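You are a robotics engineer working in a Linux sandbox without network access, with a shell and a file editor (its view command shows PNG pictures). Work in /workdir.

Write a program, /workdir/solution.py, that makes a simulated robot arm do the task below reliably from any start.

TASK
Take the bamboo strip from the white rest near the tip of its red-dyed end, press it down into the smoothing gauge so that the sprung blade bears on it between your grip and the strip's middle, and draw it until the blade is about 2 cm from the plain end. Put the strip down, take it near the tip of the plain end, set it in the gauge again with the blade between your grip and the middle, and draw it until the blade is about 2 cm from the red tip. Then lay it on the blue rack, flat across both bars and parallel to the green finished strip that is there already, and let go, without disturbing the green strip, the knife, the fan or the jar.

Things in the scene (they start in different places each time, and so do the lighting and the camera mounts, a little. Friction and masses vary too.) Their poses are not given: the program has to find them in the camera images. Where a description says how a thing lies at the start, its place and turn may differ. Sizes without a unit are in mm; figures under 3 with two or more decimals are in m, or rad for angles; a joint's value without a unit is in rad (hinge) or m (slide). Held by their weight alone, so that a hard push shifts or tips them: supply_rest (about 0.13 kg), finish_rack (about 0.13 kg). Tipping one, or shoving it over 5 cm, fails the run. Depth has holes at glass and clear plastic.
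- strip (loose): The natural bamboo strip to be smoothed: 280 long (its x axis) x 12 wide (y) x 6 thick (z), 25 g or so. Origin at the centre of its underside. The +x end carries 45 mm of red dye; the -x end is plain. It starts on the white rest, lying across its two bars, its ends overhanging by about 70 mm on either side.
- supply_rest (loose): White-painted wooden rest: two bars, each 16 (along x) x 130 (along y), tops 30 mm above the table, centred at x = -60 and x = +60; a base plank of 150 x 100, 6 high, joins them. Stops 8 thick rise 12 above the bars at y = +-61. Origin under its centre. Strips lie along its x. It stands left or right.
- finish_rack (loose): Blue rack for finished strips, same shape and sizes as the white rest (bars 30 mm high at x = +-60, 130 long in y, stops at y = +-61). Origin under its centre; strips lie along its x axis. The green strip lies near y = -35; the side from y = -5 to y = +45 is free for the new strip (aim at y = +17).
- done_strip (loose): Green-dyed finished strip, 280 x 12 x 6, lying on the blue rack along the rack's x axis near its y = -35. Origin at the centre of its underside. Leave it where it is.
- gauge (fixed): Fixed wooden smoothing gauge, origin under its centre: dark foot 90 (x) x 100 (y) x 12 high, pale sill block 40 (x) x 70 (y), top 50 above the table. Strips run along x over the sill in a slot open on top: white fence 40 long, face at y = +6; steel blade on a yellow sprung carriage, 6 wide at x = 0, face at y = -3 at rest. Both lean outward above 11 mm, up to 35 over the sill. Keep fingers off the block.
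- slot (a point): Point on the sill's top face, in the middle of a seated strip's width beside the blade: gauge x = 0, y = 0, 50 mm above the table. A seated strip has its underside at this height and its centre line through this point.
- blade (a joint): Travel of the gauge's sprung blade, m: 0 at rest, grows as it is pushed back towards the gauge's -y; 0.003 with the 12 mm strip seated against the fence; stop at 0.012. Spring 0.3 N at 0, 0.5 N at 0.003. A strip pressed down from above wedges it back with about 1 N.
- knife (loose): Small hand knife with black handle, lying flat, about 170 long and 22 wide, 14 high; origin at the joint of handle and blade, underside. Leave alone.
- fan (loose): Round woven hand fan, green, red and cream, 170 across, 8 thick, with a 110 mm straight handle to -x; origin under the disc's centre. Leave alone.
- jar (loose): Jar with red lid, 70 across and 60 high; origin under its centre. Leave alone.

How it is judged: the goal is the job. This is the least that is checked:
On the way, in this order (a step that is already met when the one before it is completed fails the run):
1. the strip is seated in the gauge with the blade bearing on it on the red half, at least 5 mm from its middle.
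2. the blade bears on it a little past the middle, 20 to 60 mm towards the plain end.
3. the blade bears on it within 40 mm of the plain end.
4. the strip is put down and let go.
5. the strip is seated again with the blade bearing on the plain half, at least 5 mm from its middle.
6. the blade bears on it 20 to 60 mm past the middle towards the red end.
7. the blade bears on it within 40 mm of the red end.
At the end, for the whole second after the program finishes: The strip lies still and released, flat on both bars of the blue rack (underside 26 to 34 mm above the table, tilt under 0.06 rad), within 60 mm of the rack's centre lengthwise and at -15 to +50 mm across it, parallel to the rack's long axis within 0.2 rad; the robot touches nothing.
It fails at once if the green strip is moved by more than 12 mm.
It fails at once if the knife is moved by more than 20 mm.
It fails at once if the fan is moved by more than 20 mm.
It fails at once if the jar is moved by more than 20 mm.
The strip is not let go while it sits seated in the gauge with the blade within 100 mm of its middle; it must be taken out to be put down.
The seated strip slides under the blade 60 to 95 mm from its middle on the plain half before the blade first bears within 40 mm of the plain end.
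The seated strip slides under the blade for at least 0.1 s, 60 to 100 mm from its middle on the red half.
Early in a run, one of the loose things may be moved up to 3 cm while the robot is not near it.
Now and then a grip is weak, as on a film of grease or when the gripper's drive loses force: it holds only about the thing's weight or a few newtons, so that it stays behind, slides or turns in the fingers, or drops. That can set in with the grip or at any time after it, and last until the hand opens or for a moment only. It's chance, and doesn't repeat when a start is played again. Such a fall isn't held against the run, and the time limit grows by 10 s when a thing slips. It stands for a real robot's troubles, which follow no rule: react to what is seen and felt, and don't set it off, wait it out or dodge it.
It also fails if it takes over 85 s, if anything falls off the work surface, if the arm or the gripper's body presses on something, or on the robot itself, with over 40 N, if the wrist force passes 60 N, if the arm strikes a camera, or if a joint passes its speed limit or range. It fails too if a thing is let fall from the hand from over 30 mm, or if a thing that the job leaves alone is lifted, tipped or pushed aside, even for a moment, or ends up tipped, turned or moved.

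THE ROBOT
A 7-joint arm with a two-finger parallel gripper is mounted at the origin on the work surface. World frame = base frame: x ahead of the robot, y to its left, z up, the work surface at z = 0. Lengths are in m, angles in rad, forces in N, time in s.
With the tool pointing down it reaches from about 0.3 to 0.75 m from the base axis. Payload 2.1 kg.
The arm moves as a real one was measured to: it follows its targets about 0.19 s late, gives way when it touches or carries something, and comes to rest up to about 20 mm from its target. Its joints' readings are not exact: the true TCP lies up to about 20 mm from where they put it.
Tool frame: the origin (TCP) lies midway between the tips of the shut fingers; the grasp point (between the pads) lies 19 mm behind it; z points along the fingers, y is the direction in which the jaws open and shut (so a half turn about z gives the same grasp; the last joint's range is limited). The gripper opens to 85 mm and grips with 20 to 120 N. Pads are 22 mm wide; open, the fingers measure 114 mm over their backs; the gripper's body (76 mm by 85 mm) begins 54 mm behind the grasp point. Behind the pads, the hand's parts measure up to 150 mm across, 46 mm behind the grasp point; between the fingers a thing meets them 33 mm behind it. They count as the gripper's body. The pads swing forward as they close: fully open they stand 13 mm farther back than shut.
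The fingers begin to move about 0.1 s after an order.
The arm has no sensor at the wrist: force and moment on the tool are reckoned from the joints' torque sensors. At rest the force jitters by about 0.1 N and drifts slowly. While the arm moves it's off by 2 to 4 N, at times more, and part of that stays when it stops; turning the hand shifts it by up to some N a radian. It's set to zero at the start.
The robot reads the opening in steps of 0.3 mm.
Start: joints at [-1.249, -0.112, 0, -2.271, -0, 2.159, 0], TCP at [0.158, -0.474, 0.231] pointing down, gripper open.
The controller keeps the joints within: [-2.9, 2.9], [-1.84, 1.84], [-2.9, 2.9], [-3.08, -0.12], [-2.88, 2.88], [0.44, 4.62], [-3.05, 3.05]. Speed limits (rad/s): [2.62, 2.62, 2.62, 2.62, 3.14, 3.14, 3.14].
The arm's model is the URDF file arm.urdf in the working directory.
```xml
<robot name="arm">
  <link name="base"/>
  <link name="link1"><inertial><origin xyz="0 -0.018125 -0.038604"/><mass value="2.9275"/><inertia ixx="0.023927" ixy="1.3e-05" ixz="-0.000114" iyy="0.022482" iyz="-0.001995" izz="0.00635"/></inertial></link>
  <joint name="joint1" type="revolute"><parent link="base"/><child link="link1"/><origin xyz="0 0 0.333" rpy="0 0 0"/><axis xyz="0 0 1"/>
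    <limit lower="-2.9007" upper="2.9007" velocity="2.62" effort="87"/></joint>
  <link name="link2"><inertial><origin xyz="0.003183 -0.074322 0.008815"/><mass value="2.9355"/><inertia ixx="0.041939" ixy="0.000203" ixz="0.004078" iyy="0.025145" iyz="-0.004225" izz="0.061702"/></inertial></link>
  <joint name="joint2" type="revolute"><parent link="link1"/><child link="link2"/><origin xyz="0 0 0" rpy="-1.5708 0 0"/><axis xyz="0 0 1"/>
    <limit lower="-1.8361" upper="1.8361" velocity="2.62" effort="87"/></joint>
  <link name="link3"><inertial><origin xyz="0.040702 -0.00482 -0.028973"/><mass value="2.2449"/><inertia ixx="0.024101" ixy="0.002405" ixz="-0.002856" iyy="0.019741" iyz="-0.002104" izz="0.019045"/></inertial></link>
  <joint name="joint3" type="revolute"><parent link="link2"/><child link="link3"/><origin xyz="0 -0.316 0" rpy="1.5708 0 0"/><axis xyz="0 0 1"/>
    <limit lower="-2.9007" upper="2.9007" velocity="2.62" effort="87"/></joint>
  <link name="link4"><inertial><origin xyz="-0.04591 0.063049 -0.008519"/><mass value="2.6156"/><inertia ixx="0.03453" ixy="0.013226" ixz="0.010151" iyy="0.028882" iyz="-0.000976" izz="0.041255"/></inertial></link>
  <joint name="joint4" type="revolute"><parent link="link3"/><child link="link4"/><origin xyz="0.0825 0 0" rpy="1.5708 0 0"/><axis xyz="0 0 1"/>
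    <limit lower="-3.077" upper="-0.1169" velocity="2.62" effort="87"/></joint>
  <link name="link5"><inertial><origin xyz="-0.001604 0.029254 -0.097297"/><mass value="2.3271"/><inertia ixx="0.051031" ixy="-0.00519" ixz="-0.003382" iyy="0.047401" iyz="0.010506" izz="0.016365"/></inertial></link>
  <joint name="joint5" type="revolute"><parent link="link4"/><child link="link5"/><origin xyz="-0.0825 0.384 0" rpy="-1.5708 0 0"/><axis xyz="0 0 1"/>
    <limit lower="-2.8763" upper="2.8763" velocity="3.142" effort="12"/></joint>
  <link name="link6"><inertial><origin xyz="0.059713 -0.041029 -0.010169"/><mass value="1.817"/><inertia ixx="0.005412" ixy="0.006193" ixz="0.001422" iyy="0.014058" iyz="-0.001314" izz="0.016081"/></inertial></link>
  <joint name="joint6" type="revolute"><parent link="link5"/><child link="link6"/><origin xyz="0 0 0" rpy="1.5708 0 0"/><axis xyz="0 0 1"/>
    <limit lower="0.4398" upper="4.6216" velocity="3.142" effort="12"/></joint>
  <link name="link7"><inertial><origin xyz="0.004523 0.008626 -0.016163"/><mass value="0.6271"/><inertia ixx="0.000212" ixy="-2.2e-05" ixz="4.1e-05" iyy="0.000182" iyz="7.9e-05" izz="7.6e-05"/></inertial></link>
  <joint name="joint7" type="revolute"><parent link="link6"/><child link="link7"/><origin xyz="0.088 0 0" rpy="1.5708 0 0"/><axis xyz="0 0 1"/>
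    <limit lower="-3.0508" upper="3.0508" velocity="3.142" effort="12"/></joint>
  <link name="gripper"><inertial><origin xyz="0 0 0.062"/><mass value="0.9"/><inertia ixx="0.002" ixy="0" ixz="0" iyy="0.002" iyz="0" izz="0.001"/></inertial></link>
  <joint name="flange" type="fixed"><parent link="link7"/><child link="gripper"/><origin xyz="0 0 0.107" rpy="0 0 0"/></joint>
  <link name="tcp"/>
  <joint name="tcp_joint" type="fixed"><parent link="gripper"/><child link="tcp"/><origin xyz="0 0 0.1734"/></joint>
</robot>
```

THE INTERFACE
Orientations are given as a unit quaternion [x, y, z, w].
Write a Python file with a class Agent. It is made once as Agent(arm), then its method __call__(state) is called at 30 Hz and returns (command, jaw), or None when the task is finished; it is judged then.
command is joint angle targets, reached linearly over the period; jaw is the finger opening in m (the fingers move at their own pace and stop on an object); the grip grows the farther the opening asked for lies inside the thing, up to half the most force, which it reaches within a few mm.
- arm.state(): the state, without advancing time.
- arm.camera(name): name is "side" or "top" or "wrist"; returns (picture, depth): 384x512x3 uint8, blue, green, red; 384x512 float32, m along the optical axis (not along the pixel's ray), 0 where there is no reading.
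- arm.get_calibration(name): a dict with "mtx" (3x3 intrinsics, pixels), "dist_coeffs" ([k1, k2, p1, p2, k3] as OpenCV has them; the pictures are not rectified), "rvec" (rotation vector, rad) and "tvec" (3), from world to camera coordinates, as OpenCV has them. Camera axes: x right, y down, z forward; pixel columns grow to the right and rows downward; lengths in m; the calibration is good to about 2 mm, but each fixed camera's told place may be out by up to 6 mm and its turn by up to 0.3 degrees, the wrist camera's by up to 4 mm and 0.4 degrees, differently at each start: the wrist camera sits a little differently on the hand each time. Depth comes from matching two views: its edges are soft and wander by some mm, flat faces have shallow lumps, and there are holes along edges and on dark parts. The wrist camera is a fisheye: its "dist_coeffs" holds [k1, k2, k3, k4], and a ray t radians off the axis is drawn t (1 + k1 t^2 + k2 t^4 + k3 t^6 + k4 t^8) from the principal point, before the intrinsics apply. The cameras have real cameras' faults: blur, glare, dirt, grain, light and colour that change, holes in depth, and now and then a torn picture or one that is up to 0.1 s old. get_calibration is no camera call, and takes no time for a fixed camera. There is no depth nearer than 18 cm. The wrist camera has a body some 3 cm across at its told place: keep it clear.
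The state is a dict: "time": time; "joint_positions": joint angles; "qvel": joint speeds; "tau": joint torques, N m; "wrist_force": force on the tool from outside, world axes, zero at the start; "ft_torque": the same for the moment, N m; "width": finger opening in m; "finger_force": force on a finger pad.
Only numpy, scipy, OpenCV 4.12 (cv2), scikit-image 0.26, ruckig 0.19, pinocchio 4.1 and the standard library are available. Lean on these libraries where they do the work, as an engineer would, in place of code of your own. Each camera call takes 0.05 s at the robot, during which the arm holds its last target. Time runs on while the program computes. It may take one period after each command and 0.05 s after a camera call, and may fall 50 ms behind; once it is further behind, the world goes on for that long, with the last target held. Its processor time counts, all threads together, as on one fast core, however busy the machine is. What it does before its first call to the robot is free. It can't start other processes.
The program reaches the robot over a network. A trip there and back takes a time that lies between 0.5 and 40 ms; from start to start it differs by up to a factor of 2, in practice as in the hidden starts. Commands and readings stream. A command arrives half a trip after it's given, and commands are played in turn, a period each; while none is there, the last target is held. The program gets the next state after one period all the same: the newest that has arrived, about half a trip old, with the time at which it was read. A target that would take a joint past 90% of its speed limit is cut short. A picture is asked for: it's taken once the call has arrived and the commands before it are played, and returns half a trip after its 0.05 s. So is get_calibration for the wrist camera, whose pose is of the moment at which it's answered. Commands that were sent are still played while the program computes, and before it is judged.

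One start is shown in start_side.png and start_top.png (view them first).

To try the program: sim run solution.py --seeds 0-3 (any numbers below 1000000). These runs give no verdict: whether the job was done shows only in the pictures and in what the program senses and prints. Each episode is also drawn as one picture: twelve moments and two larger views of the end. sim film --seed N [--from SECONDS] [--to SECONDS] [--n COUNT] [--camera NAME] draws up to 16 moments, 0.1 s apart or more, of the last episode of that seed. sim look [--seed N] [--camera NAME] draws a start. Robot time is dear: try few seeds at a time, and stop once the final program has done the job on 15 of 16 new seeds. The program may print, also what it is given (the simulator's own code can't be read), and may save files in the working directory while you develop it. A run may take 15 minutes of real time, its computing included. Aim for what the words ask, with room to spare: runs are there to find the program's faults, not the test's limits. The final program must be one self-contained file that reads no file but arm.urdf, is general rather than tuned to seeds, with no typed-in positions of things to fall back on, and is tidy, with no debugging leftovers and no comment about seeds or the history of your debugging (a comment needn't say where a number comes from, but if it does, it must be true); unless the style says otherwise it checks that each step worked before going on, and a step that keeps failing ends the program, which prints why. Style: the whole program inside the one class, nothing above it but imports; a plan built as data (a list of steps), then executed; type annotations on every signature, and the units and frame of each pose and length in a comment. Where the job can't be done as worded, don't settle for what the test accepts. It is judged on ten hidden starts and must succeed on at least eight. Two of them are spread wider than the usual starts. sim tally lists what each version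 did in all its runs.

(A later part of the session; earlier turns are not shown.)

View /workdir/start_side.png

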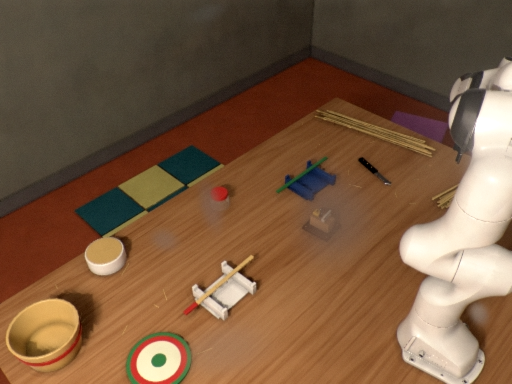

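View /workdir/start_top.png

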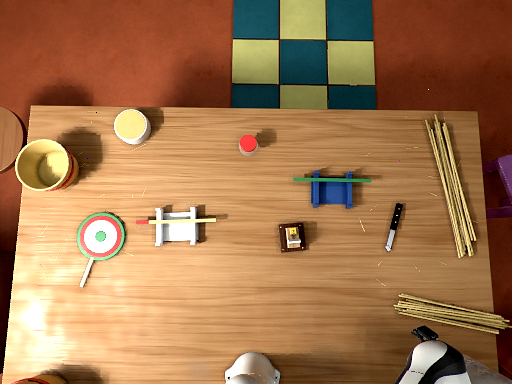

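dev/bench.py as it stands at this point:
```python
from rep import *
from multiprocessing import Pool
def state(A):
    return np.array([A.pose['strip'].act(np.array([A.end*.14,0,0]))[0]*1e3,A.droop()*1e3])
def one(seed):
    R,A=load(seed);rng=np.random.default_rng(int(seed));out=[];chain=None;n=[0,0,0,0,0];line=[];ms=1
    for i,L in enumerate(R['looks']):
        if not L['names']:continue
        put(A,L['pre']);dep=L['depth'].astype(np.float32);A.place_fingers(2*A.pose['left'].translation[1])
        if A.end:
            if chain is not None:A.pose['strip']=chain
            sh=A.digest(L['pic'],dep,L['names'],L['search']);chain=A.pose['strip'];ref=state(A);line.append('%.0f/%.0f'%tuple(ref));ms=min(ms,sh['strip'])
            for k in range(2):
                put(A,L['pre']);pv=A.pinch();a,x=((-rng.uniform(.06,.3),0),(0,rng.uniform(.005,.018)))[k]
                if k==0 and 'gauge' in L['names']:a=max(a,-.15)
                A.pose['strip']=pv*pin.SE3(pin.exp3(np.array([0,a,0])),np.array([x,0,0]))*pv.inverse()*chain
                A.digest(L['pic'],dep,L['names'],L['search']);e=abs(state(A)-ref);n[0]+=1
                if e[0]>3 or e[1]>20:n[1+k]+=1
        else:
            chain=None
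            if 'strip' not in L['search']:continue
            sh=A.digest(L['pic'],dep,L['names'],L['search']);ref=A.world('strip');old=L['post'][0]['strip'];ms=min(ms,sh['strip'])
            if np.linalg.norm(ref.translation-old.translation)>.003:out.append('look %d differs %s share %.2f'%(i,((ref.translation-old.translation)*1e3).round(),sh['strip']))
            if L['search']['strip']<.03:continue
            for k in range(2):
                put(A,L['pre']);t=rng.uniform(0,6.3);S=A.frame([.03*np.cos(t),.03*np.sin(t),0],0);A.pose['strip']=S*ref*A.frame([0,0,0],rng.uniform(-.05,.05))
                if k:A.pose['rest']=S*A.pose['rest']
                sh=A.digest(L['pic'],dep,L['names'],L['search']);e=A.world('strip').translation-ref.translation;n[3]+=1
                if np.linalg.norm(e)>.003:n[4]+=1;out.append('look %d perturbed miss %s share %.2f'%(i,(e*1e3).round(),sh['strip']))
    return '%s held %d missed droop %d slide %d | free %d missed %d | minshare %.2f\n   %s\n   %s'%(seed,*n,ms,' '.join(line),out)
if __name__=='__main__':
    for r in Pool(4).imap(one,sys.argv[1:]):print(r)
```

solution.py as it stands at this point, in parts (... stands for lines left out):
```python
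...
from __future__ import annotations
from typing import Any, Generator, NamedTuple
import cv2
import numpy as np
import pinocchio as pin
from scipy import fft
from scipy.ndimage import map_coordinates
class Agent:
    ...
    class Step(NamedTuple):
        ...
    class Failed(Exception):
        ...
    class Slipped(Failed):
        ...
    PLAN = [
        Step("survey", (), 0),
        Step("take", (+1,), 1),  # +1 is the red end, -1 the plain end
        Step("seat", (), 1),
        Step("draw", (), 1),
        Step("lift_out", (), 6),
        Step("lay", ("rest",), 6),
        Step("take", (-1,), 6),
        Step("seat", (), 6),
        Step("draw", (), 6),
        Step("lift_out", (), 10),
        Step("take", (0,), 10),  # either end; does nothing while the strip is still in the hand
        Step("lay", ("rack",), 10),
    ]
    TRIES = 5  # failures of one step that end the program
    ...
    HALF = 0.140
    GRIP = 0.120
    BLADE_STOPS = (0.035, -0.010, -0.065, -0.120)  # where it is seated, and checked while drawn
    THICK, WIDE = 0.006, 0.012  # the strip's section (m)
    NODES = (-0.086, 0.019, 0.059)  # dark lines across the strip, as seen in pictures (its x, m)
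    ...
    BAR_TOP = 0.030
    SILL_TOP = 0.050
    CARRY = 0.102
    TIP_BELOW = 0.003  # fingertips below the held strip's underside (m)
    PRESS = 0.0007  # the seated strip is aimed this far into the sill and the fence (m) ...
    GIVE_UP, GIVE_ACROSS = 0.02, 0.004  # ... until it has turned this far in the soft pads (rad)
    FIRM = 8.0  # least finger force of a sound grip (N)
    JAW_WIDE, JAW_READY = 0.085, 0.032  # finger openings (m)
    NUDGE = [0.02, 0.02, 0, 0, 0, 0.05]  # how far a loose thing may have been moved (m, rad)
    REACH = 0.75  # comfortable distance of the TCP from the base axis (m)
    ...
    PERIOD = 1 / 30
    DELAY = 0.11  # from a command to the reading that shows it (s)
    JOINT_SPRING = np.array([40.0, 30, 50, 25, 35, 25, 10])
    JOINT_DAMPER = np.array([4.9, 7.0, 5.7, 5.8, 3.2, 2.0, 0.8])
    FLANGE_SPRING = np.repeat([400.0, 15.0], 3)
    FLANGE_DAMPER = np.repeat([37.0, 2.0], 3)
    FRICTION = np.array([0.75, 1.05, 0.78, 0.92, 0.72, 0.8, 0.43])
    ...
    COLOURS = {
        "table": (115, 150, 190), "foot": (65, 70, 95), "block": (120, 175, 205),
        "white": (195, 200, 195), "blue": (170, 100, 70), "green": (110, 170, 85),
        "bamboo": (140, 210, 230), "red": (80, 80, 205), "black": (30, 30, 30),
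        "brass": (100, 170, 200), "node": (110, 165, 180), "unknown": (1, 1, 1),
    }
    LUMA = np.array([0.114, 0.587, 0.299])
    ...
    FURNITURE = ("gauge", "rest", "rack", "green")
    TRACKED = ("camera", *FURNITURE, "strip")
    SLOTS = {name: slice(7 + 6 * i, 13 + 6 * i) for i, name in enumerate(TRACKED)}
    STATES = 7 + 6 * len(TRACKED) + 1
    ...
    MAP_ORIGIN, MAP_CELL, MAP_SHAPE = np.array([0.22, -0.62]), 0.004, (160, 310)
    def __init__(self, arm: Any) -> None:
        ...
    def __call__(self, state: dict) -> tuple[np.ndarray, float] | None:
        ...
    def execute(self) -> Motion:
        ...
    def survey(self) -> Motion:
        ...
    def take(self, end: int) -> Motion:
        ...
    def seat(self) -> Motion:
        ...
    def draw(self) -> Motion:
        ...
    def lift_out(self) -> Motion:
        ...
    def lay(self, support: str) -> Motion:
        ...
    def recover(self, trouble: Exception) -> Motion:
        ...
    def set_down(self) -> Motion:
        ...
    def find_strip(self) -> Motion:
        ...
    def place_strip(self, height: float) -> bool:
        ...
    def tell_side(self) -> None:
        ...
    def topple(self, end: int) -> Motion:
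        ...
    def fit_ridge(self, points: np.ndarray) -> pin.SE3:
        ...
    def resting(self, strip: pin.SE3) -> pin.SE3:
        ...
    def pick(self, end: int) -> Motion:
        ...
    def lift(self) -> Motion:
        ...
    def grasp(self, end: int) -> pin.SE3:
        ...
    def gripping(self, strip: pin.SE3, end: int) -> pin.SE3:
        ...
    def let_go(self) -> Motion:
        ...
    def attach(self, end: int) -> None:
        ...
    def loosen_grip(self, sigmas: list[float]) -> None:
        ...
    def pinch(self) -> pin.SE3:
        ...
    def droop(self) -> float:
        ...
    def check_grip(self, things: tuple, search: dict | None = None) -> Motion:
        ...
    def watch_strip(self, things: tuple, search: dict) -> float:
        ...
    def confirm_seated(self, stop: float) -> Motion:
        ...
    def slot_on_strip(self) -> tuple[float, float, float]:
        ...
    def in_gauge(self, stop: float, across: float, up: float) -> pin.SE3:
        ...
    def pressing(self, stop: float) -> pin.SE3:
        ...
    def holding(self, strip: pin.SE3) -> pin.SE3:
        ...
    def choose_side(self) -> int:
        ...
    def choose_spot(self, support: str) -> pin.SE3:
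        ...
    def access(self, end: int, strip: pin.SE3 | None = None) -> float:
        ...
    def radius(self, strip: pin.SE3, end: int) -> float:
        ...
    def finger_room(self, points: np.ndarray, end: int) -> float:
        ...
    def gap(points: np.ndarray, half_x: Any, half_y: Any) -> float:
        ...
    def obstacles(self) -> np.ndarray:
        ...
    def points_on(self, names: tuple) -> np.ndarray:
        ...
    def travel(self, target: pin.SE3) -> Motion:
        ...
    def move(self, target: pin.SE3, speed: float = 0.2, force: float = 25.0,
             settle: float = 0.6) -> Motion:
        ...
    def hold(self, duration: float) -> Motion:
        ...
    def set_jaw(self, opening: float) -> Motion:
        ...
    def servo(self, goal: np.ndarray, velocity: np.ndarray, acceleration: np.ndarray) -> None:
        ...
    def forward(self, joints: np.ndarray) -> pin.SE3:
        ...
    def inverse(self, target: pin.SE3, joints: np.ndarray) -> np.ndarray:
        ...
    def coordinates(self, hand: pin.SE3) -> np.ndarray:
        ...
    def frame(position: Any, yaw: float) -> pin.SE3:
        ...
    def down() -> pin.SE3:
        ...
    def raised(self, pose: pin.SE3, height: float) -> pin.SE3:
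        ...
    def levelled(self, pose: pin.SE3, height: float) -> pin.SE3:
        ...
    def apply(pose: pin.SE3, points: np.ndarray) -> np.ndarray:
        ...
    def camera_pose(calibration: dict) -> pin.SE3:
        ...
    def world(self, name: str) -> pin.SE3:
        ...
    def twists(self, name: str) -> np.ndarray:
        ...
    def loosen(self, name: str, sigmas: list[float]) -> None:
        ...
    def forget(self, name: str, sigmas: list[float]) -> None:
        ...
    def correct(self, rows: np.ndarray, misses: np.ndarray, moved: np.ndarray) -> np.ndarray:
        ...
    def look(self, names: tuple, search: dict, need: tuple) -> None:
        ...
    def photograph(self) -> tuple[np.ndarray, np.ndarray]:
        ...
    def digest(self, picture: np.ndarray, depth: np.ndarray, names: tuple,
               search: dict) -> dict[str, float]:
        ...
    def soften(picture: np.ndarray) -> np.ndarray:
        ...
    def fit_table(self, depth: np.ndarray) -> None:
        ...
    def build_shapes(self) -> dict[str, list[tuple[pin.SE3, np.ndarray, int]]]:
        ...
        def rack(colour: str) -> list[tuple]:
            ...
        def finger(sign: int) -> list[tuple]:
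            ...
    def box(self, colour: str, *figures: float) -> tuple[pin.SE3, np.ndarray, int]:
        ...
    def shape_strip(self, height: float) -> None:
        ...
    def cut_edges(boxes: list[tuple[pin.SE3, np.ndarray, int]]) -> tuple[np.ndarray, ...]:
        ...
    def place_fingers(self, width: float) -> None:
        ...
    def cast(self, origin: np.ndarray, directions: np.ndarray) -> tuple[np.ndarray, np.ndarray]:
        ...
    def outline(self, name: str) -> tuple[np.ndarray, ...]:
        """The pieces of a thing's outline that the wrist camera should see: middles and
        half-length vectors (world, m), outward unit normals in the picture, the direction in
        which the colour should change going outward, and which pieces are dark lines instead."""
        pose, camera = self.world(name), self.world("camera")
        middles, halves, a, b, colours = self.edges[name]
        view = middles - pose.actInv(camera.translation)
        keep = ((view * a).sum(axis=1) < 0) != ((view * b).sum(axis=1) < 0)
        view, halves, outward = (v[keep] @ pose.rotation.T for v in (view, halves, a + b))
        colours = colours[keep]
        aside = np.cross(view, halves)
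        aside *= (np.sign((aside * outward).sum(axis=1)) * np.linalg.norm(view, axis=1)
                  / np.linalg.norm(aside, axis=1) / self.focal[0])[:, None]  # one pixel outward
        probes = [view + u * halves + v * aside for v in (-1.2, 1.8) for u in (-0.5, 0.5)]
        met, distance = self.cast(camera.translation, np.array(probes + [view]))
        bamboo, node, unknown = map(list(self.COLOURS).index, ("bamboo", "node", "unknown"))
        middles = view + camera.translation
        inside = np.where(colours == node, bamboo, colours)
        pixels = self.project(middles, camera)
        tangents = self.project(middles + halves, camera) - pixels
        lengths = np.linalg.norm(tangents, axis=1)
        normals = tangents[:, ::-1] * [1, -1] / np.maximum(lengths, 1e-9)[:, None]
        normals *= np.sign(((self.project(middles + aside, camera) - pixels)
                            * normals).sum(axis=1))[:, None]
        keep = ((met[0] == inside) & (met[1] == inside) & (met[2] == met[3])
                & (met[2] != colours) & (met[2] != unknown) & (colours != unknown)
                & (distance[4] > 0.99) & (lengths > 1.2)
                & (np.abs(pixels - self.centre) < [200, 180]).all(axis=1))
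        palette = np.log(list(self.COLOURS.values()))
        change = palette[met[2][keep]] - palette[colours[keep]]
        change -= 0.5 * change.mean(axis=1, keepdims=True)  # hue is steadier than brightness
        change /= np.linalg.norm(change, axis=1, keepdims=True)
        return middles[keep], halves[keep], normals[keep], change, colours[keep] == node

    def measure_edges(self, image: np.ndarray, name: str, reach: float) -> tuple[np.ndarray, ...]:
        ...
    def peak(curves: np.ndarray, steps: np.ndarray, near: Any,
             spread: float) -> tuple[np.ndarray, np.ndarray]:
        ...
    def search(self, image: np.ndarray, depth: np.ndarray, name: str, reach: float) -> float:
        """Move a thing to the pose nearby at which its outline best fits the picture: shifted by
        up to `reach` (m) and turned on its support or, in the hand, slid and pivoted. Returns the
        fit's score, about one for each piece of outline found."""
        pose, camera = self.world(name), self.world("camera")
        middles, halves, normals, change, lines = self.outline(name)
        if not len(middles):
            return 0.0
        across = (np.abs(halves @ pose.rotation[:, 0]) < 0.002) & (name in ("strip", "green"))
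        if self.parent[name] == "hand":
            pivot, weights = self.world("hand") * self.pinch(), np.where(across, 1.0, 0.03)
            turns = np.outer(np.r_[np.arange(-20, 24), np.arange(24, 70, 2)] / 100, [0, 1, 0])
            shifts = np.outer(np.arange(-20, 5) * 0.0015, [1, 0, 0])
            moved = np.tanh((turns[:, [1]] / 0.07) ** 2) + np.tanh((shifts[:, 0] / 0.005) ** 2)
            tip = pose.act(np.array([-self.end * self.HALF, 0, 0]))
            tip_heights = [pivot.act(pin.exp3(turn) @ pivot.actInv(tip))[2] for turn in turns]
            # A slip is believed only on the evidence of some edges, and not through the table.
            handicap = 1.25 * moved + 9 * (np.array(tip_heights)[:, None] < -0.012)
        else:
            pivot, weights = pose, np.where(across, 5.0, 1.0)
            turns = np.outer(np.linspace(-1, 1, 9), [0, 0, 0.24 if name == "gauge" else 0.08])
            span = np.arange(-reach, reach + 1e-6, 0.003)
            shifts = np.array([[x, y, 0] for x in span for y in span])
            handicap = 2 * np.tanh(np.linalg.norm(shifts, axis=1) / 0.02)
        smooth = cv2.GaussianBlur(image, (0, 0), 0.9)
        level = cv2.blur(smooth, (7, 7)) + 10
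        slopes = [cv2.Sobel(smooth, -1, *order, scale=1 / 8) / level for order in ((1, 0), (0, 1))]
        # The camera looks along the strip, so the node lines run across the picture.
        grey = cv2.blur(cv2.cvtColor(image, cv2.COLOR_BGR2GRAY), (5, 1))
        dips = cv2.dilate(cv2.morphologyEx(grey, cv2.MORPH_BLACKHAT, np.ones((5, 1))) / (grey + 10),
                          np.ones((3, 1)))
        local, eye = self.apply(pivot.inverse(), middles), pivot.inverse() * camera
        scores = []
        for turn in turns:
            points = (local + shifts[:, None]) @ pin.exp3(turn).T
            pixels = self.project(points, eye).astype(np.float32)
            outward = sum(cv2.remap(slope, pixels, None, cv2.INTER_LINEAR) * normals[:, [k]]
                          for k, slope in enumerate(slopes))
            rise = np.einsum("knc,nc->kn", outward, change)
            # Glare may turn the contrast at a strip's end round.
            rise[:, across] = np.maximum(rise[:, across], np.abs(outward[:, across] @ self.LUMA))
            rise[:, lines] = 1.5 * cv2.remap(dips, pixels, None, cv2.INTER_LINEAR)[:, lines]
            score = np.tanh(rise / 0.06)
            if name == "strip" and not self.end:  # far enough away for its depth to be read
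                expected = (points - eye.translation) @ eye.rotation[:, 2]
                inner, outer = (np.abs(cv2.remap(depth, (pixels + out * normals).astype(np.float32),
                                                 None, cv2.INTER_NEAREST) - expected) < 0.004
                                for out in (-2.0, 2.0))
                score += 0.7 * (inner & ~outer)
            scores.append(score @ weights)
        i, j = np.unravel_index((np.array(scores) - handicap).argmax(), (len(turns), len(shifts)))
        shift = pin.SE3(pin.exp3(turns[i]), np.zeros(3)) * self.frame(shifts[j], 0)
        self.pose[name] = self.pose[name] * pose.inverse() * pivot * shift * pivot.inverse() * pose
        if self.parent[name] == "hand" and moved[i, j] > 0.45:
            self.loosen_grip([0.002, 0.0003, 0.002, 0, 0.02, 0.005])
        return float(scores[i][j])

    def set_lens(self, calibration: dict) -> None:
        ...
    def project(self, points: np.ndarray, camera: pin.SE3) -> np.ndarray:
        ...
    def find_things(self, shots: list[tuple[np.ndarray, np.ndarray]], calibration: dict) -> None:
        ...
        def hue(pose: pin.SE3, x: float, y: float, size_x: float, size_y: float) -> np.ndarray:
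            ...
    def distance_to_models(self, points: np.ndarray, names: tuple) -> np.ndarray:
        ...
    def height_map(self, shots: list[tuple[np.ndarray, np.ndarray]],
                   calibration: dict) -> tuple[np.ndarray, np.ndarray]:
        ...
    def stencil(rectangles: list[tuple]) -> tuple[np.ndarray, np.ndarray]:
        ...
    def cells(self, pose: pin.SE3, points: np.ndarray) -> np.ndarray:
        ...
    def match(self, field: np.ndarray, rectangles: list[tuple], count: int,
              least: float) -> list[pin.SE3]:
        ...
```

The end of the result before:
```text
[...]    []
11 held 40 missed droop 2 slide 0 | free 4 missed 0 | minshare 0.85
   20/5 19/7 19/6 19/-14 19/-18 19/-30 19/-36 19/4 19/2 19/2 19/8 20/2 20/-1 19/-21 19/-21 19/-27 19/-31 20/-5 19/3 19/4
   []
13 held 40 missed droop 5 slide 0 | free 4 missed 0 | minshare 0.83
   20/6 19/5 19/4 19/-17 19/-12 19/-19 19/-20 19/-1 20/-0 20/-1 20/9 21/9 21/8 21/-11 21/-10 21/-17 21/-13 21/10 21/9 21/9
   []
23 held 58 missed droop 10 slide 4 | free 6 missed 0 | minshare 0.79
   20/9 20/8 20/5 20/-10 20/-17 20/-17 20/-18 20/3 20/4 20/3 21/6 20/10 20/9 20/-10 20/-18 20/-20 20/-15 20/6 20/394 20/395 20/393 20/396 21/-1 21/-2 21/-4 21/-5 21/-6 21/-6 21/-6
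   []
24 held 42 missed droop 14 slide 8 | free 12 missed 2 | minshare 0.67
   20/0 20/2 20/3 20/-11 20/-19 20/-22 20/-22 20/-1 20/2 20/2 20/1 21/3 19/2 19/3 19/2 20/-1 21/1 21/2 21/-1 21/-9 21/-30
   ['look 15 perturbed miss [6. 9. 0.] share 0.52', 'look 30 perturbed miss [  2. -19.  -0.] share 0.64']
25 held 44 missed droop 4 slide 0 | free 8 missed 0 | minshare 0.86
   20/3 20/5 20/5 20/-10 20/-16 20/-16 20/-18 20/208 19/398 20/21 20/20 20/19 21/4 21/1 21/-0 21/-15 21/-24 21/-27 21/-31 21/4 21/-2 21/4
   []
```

```bash
cd /workdir && sed -i "s/if e\[0\]>3 or e\[1\]>20:n\[1+k\]+=1/if e[0]>3 or e[1]>20:n[1+k]+=1;out.append('%d%s a%.2f x%.0f e%s'%(i,L['tag'][:2],a,x*1e3,e.round()))/" dev/bench.py; OMP_NUM_THREADS=1 python3 dev/bench.py 1 6 13 25 | grep -v "/"
```

```text
1 held 40 missed droop 3 slide 0 | free 4 missed 0 | minshare 0.93
   ['5se a-0.15 x0 e[  2. 129.]', '9dr a-0.15 x0 e[  3. 129.]', '10dr a-0.10 x0 e[ 1. 61.]']
6 held 40 missed droop 4 slide 0 | free 4 missed 0 | minshare 0.86
   ['4ta a-0.30 x0 e[  1. 281.]', '8dr a-0.15 x0 e[ 1. 55.]', '9dr a-0.15 x0 e[ 1. 54.]', '13la a-0.13 x0 e[ 1. 59.]']
13 held 40 missed droop 5 slide 0 | free 4 missed 0 | minshare 0.83
   ['4ta a-0.08 x0 e[ 1. 55.]', '5se a-0.15 x0 e[ 1. 48.]', '8dr a-0.12 x0 e[ 1. 53.]', '9dr a-0.15 x0 e[ 1. 74.]', '10dr a-0.15 x0 e[ 1. 60.]']
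25 held 44 missed droop 4 slide 0 | free 8 missed 0 | minshare 0.86
   ['7ta a-0.09 x0 e[ 0. 55.]', '11dr a-0.15 x0 e[ 0. 41.]', '12dr a-0.13 x0 e[ 0. 51.]', '13dr a-0.15 x0 e[  3. 159.]']
```

```bash
cd /workdir && python3 - <<'E'
exec(open('dev/ed.py').read())
rep("moved = np.tanh((turns[:, [1]] / 0.07) ** 2) + np.tanh((shifts[:, 0] / 0.005) ** 2)","moved = np.tanh(np.abs(turns[:, [1]]) / 0.05) + np.tanh(np.abs(shifts[:, 0]) / 0.004)")
rep("handicap = 1.25 * moved + 9 * (np.array(tip_heights)[:, None] < -0.012)","handicap = 0.6 * (moved + (moved > 0.7)) + 9 * (np.array(tip_heights)[:, None] < -0.012)")
rep("moved[i, j] > 0.45:","moved[i, j] > 0.7:")
save()
E
OMP_NUM_THREADS=1 python3 dev/bench.py 0 1 2 6 8 11 13 23 24 25 | cut -c1-330
```

```text
0 held 42 missed droop 8 slide 9 | free 6 missed 0 | minshare 0.80
   22/109 22/107 22/103 22/103 22/79 22/85 22/77 22/77 22/101 22/106 22/105 20/1 20/2 20/2 20/-14 19/-18 19/-18 19/-10 19/7 19/4 20/3
   ['4ta a-0.26 x0 e[  1. 220.]', '22ta a-0.17 x0 e[  1. 170.]', '22ta a0.00 x6 e[ 6. 16.]', '23se a-0.15 x0 e[  1. 147.]', '23se a0.00 x13 e[13.  1.]', '24se a-0.13 x0 e[  1. 129.]', '24se a0.00 x17 e[17.  4.]', '25se a-0.15 x0 e[  0. 140.]', '25se a0.00 x17 e[17.  2.]', '26dr a0.00 x11 e[11.  7.]', '27dr a0.00 x11 e[11. 25.]',
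1 held 40 missed droop 3 slide 0 | free 4 missed 0 | minshare 0.93
   20/3 20/3 20/3 20/-14 20/-16 20/-26 20/-28 20/-1 20/-0 20/-1 20/7 20/7 20/7 20/-7 20/-14 20/-14 20/-14 20/8 20/8 20/7
   ['5se a-0.15 x0 e[  0. 142.]', '9dr a-0.15 x0 e[  2. 107.]', '10dr a-0.10 x0 e[ 0. 58.]']
2 held 44 missed droop 2 slide 0 | free 6 missed 0 | minshare 0.74
   20/10 20/9 20/8 20/-12 20/-9 20/-14 20/-15 20/4 20/4 20/3 20/10 21/151 20/9 20/11 20/11 20/-15 20/-14 20/-11 20/-12 20/4 20/2 20/2
   ['8dr a-0.14 x0 e[ 1. 56.]', '9dr a-0.14 x0 e[ 0. 50.]']
6 held 40 missed droop 3 slide 0 | free 4 missed 0 | minshare 0.86
   19/5 19/5 19/5 19/-11 19/-14 19/-18 19/-21 19/2 19/1 19/1 20/8 20/9 20/6 20/-19 20/-8 20/-12 20/-15 20/8 20/6 20/5
   ['4ta a-0.30 x0 e[ 0. 36.]', '9dr a-0.15 x0 e[ 0. 27.]', '13la a-0.13 x0 e[ 1. 72.]']
8 held 42 missed droop 3 slide 1 | free 4 missed 0 | minshare 0.79
   20/7 20/9 20/7 20/-11 20/-13 20/-17 20/-27 20/5 20/5 20/4 20/4 19/4 19/1 19/-17 19/-26 19/-39 19/-55 19/-67 19/-54 20/2 20/-3
   ['10dr a-0.15 x0 e[ 0. 87.]', '18ta a-0.17 x0 e[  3. 165.]', '26li a-0.24 x0 e[ 1. 48.]', '26li a0.00 x15 e[ 1. 48.]']
11 held 40 missed droop 3 slide 0 | free 4 missed 0 | minshare 0.82
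   20/5 19/7 19/6 19/-14 19/-18 19/-30 19/-36 19/4 19/2 19/2 19/8 20/2 20/1 19/-19 19/-20 19/-27 19/-30 20/-5 19/3 19/5
   ['9dr a-0.14 x0 e[ 1. 82.]', '10dr a-0.15 x0 e[  3. 133.]', '19se a-0.07 x0 e[ 1. 60.]']
13 held 40 missed droop 4 slide 0 | free 4 missed 0 | minshare 0.83
   20/6 19/5 19/4 19/-17 19/-12 19/-18 19/-20 19/-1 20/-0 20/-1 20/9 21/9 21/7 21/-12 21/-10 21/-18 21/-14 21/9 21/9 21/9
   ['4ta a-0.08 x0 e[ 1. 55.]', '5se a-0.15 x0 e[ 1. 48.]', '8dr a-0.12 x0 e[ 1. 53.]', '10dr a-0.15 x0 e[ 1. 55.]']
23 held 58 missed droop 10 slide 4 | free 6 missed 0 | minshare 0.79
   20/8 20/8 20/5 20/-10 20/-17 20/-18 20/-18 20/3 20/4 20/3 21/6 20/9 20/9 20/-10 20/-18 20/-20 20/-16 20/6 20/394 20/395 20/393 20/396 21/-1 21/-2 21/-4 21/-5 21/-6 21/-6 21/-6
   ['7se a-0.15 x0 e[ 0. 36.]', '9dr a-0.15 x0 e[ 1. 48.]', '10dr a-0.15 x0 e[  3. 126.]', '11li a-0.21 x0 e[  5. 203.]', '12la a-0.10 x0 e[ 0. 31.]', '18ta a-0.09 x0 e[ 1. 76.]', '20se a-0.15 x0 e[ 22. 100.]', '21se a-0.15 x0 e[  3. 146.]', '24dr a-0.15 x0 e[  3. 113.]', '25li a-0.07 x0 e[24. 72.]', '26la a0.00 x14 e[14. 11.]',
24 held 42 missed droop 15 slide 8 | free 12 missed 2 | minshare 0.67
   20/0 20/2 20/3 20/-11 20/-19 20/-21 20/-22 20/-1 20/2 20/2 20/1 21/3 19/2 19/3 19/2 20/-1 21/1 21/2 21/-1 21/-9 21/-25
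   ['5se a-0.15 x0 e[ 0. 49.]', '6se a-0.15 x0 e[ 0. 45.]', '10dr a-0.15 x0 e[  0. 133.]', '11li a-0.13 x0 e[ 0. 82.]', '12la a-0.11 x0 e[ 0. 46.]', '13la a-0.11 x0 e[ 0. 47.]', 'look 15 perturbed miss [6. 9. 0.] share 0.52', '18ta a-0.13 x0 e[  1. 141.]', '18ta a0.00 x6 e[6. 2.]', '22ta a-0.26 x0 e[  1. 262.]', '22ta a0.00 x14 
25 held 44 missed droop 4 slide 0 | free 8 missed 0 | minshare 0.86
   20/2 20/5 20/5 20/-10 20/-16 20/-16 20/-18 20/208 19/398 20/20 20/20 20/18 21/4 21/1 21/-0 21/-15 21/-24 21/-30 21/-32 21/4 21/-2 21/3
   ['7ta a-0.09 x0 e[ 1. 63.]', '11dr a-0.15 x0 e[ 0. 41.]', '12dr a-0.13 x0 e[ 0. 42.]', '13dr a-0.15 x0 e[  3. 159.]']
```

```bash
cd /workdir && cat dev/t1.py | head -8; cp solution.py /tmp/keep.py; sed -i 's/< \[200, 180\]/< [200, 260]/' solution.py;  OMP_NUM_THREADS=1 python3 dev/bench.py 1 2 6 13 25 | cut -c1-330| grep -v /; cp /tmp/keep.py solution.py
```

```text
import sys;sys.path.insert(0,'.');sys.path.insert(0,'dev')
import time,pickle,numpy as np,cv2,pinocchio as pin
from solution import Agent
np.set_printoptions(precision=3,suppress=True,linewidth=170)
def P(T):return np.r_[T.translation,pin.rpy.matrixToRpy(T.rotation)[2]]
if __name__=='__main__':
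  for i in range(12):
    d=pickle.load(open(f'data/s{i}.pkl','rb'));A=Agent(None);t=time.process_time()
1 held 40 missed droop 0 slide 0 | free 4 missed 0 | minshare 0.93
   []
2 held 44 missed droop 0 slide 0 | free 6 missed 0 | minshare 0.74
   []
6 held 40 missed droop 1 slide 0 | free 4 missed 0 | minshare 0.86
   ['9dr a-0.15 x0 e[ 0. 27.]']
13 held 40 missed droop 0 slide 0 | free 4 missed 0 | minshare 0.83
   []
25 held 44 missed droop 0 slide 0 | free 8 missed 0 | minshare 0.86
   []
```

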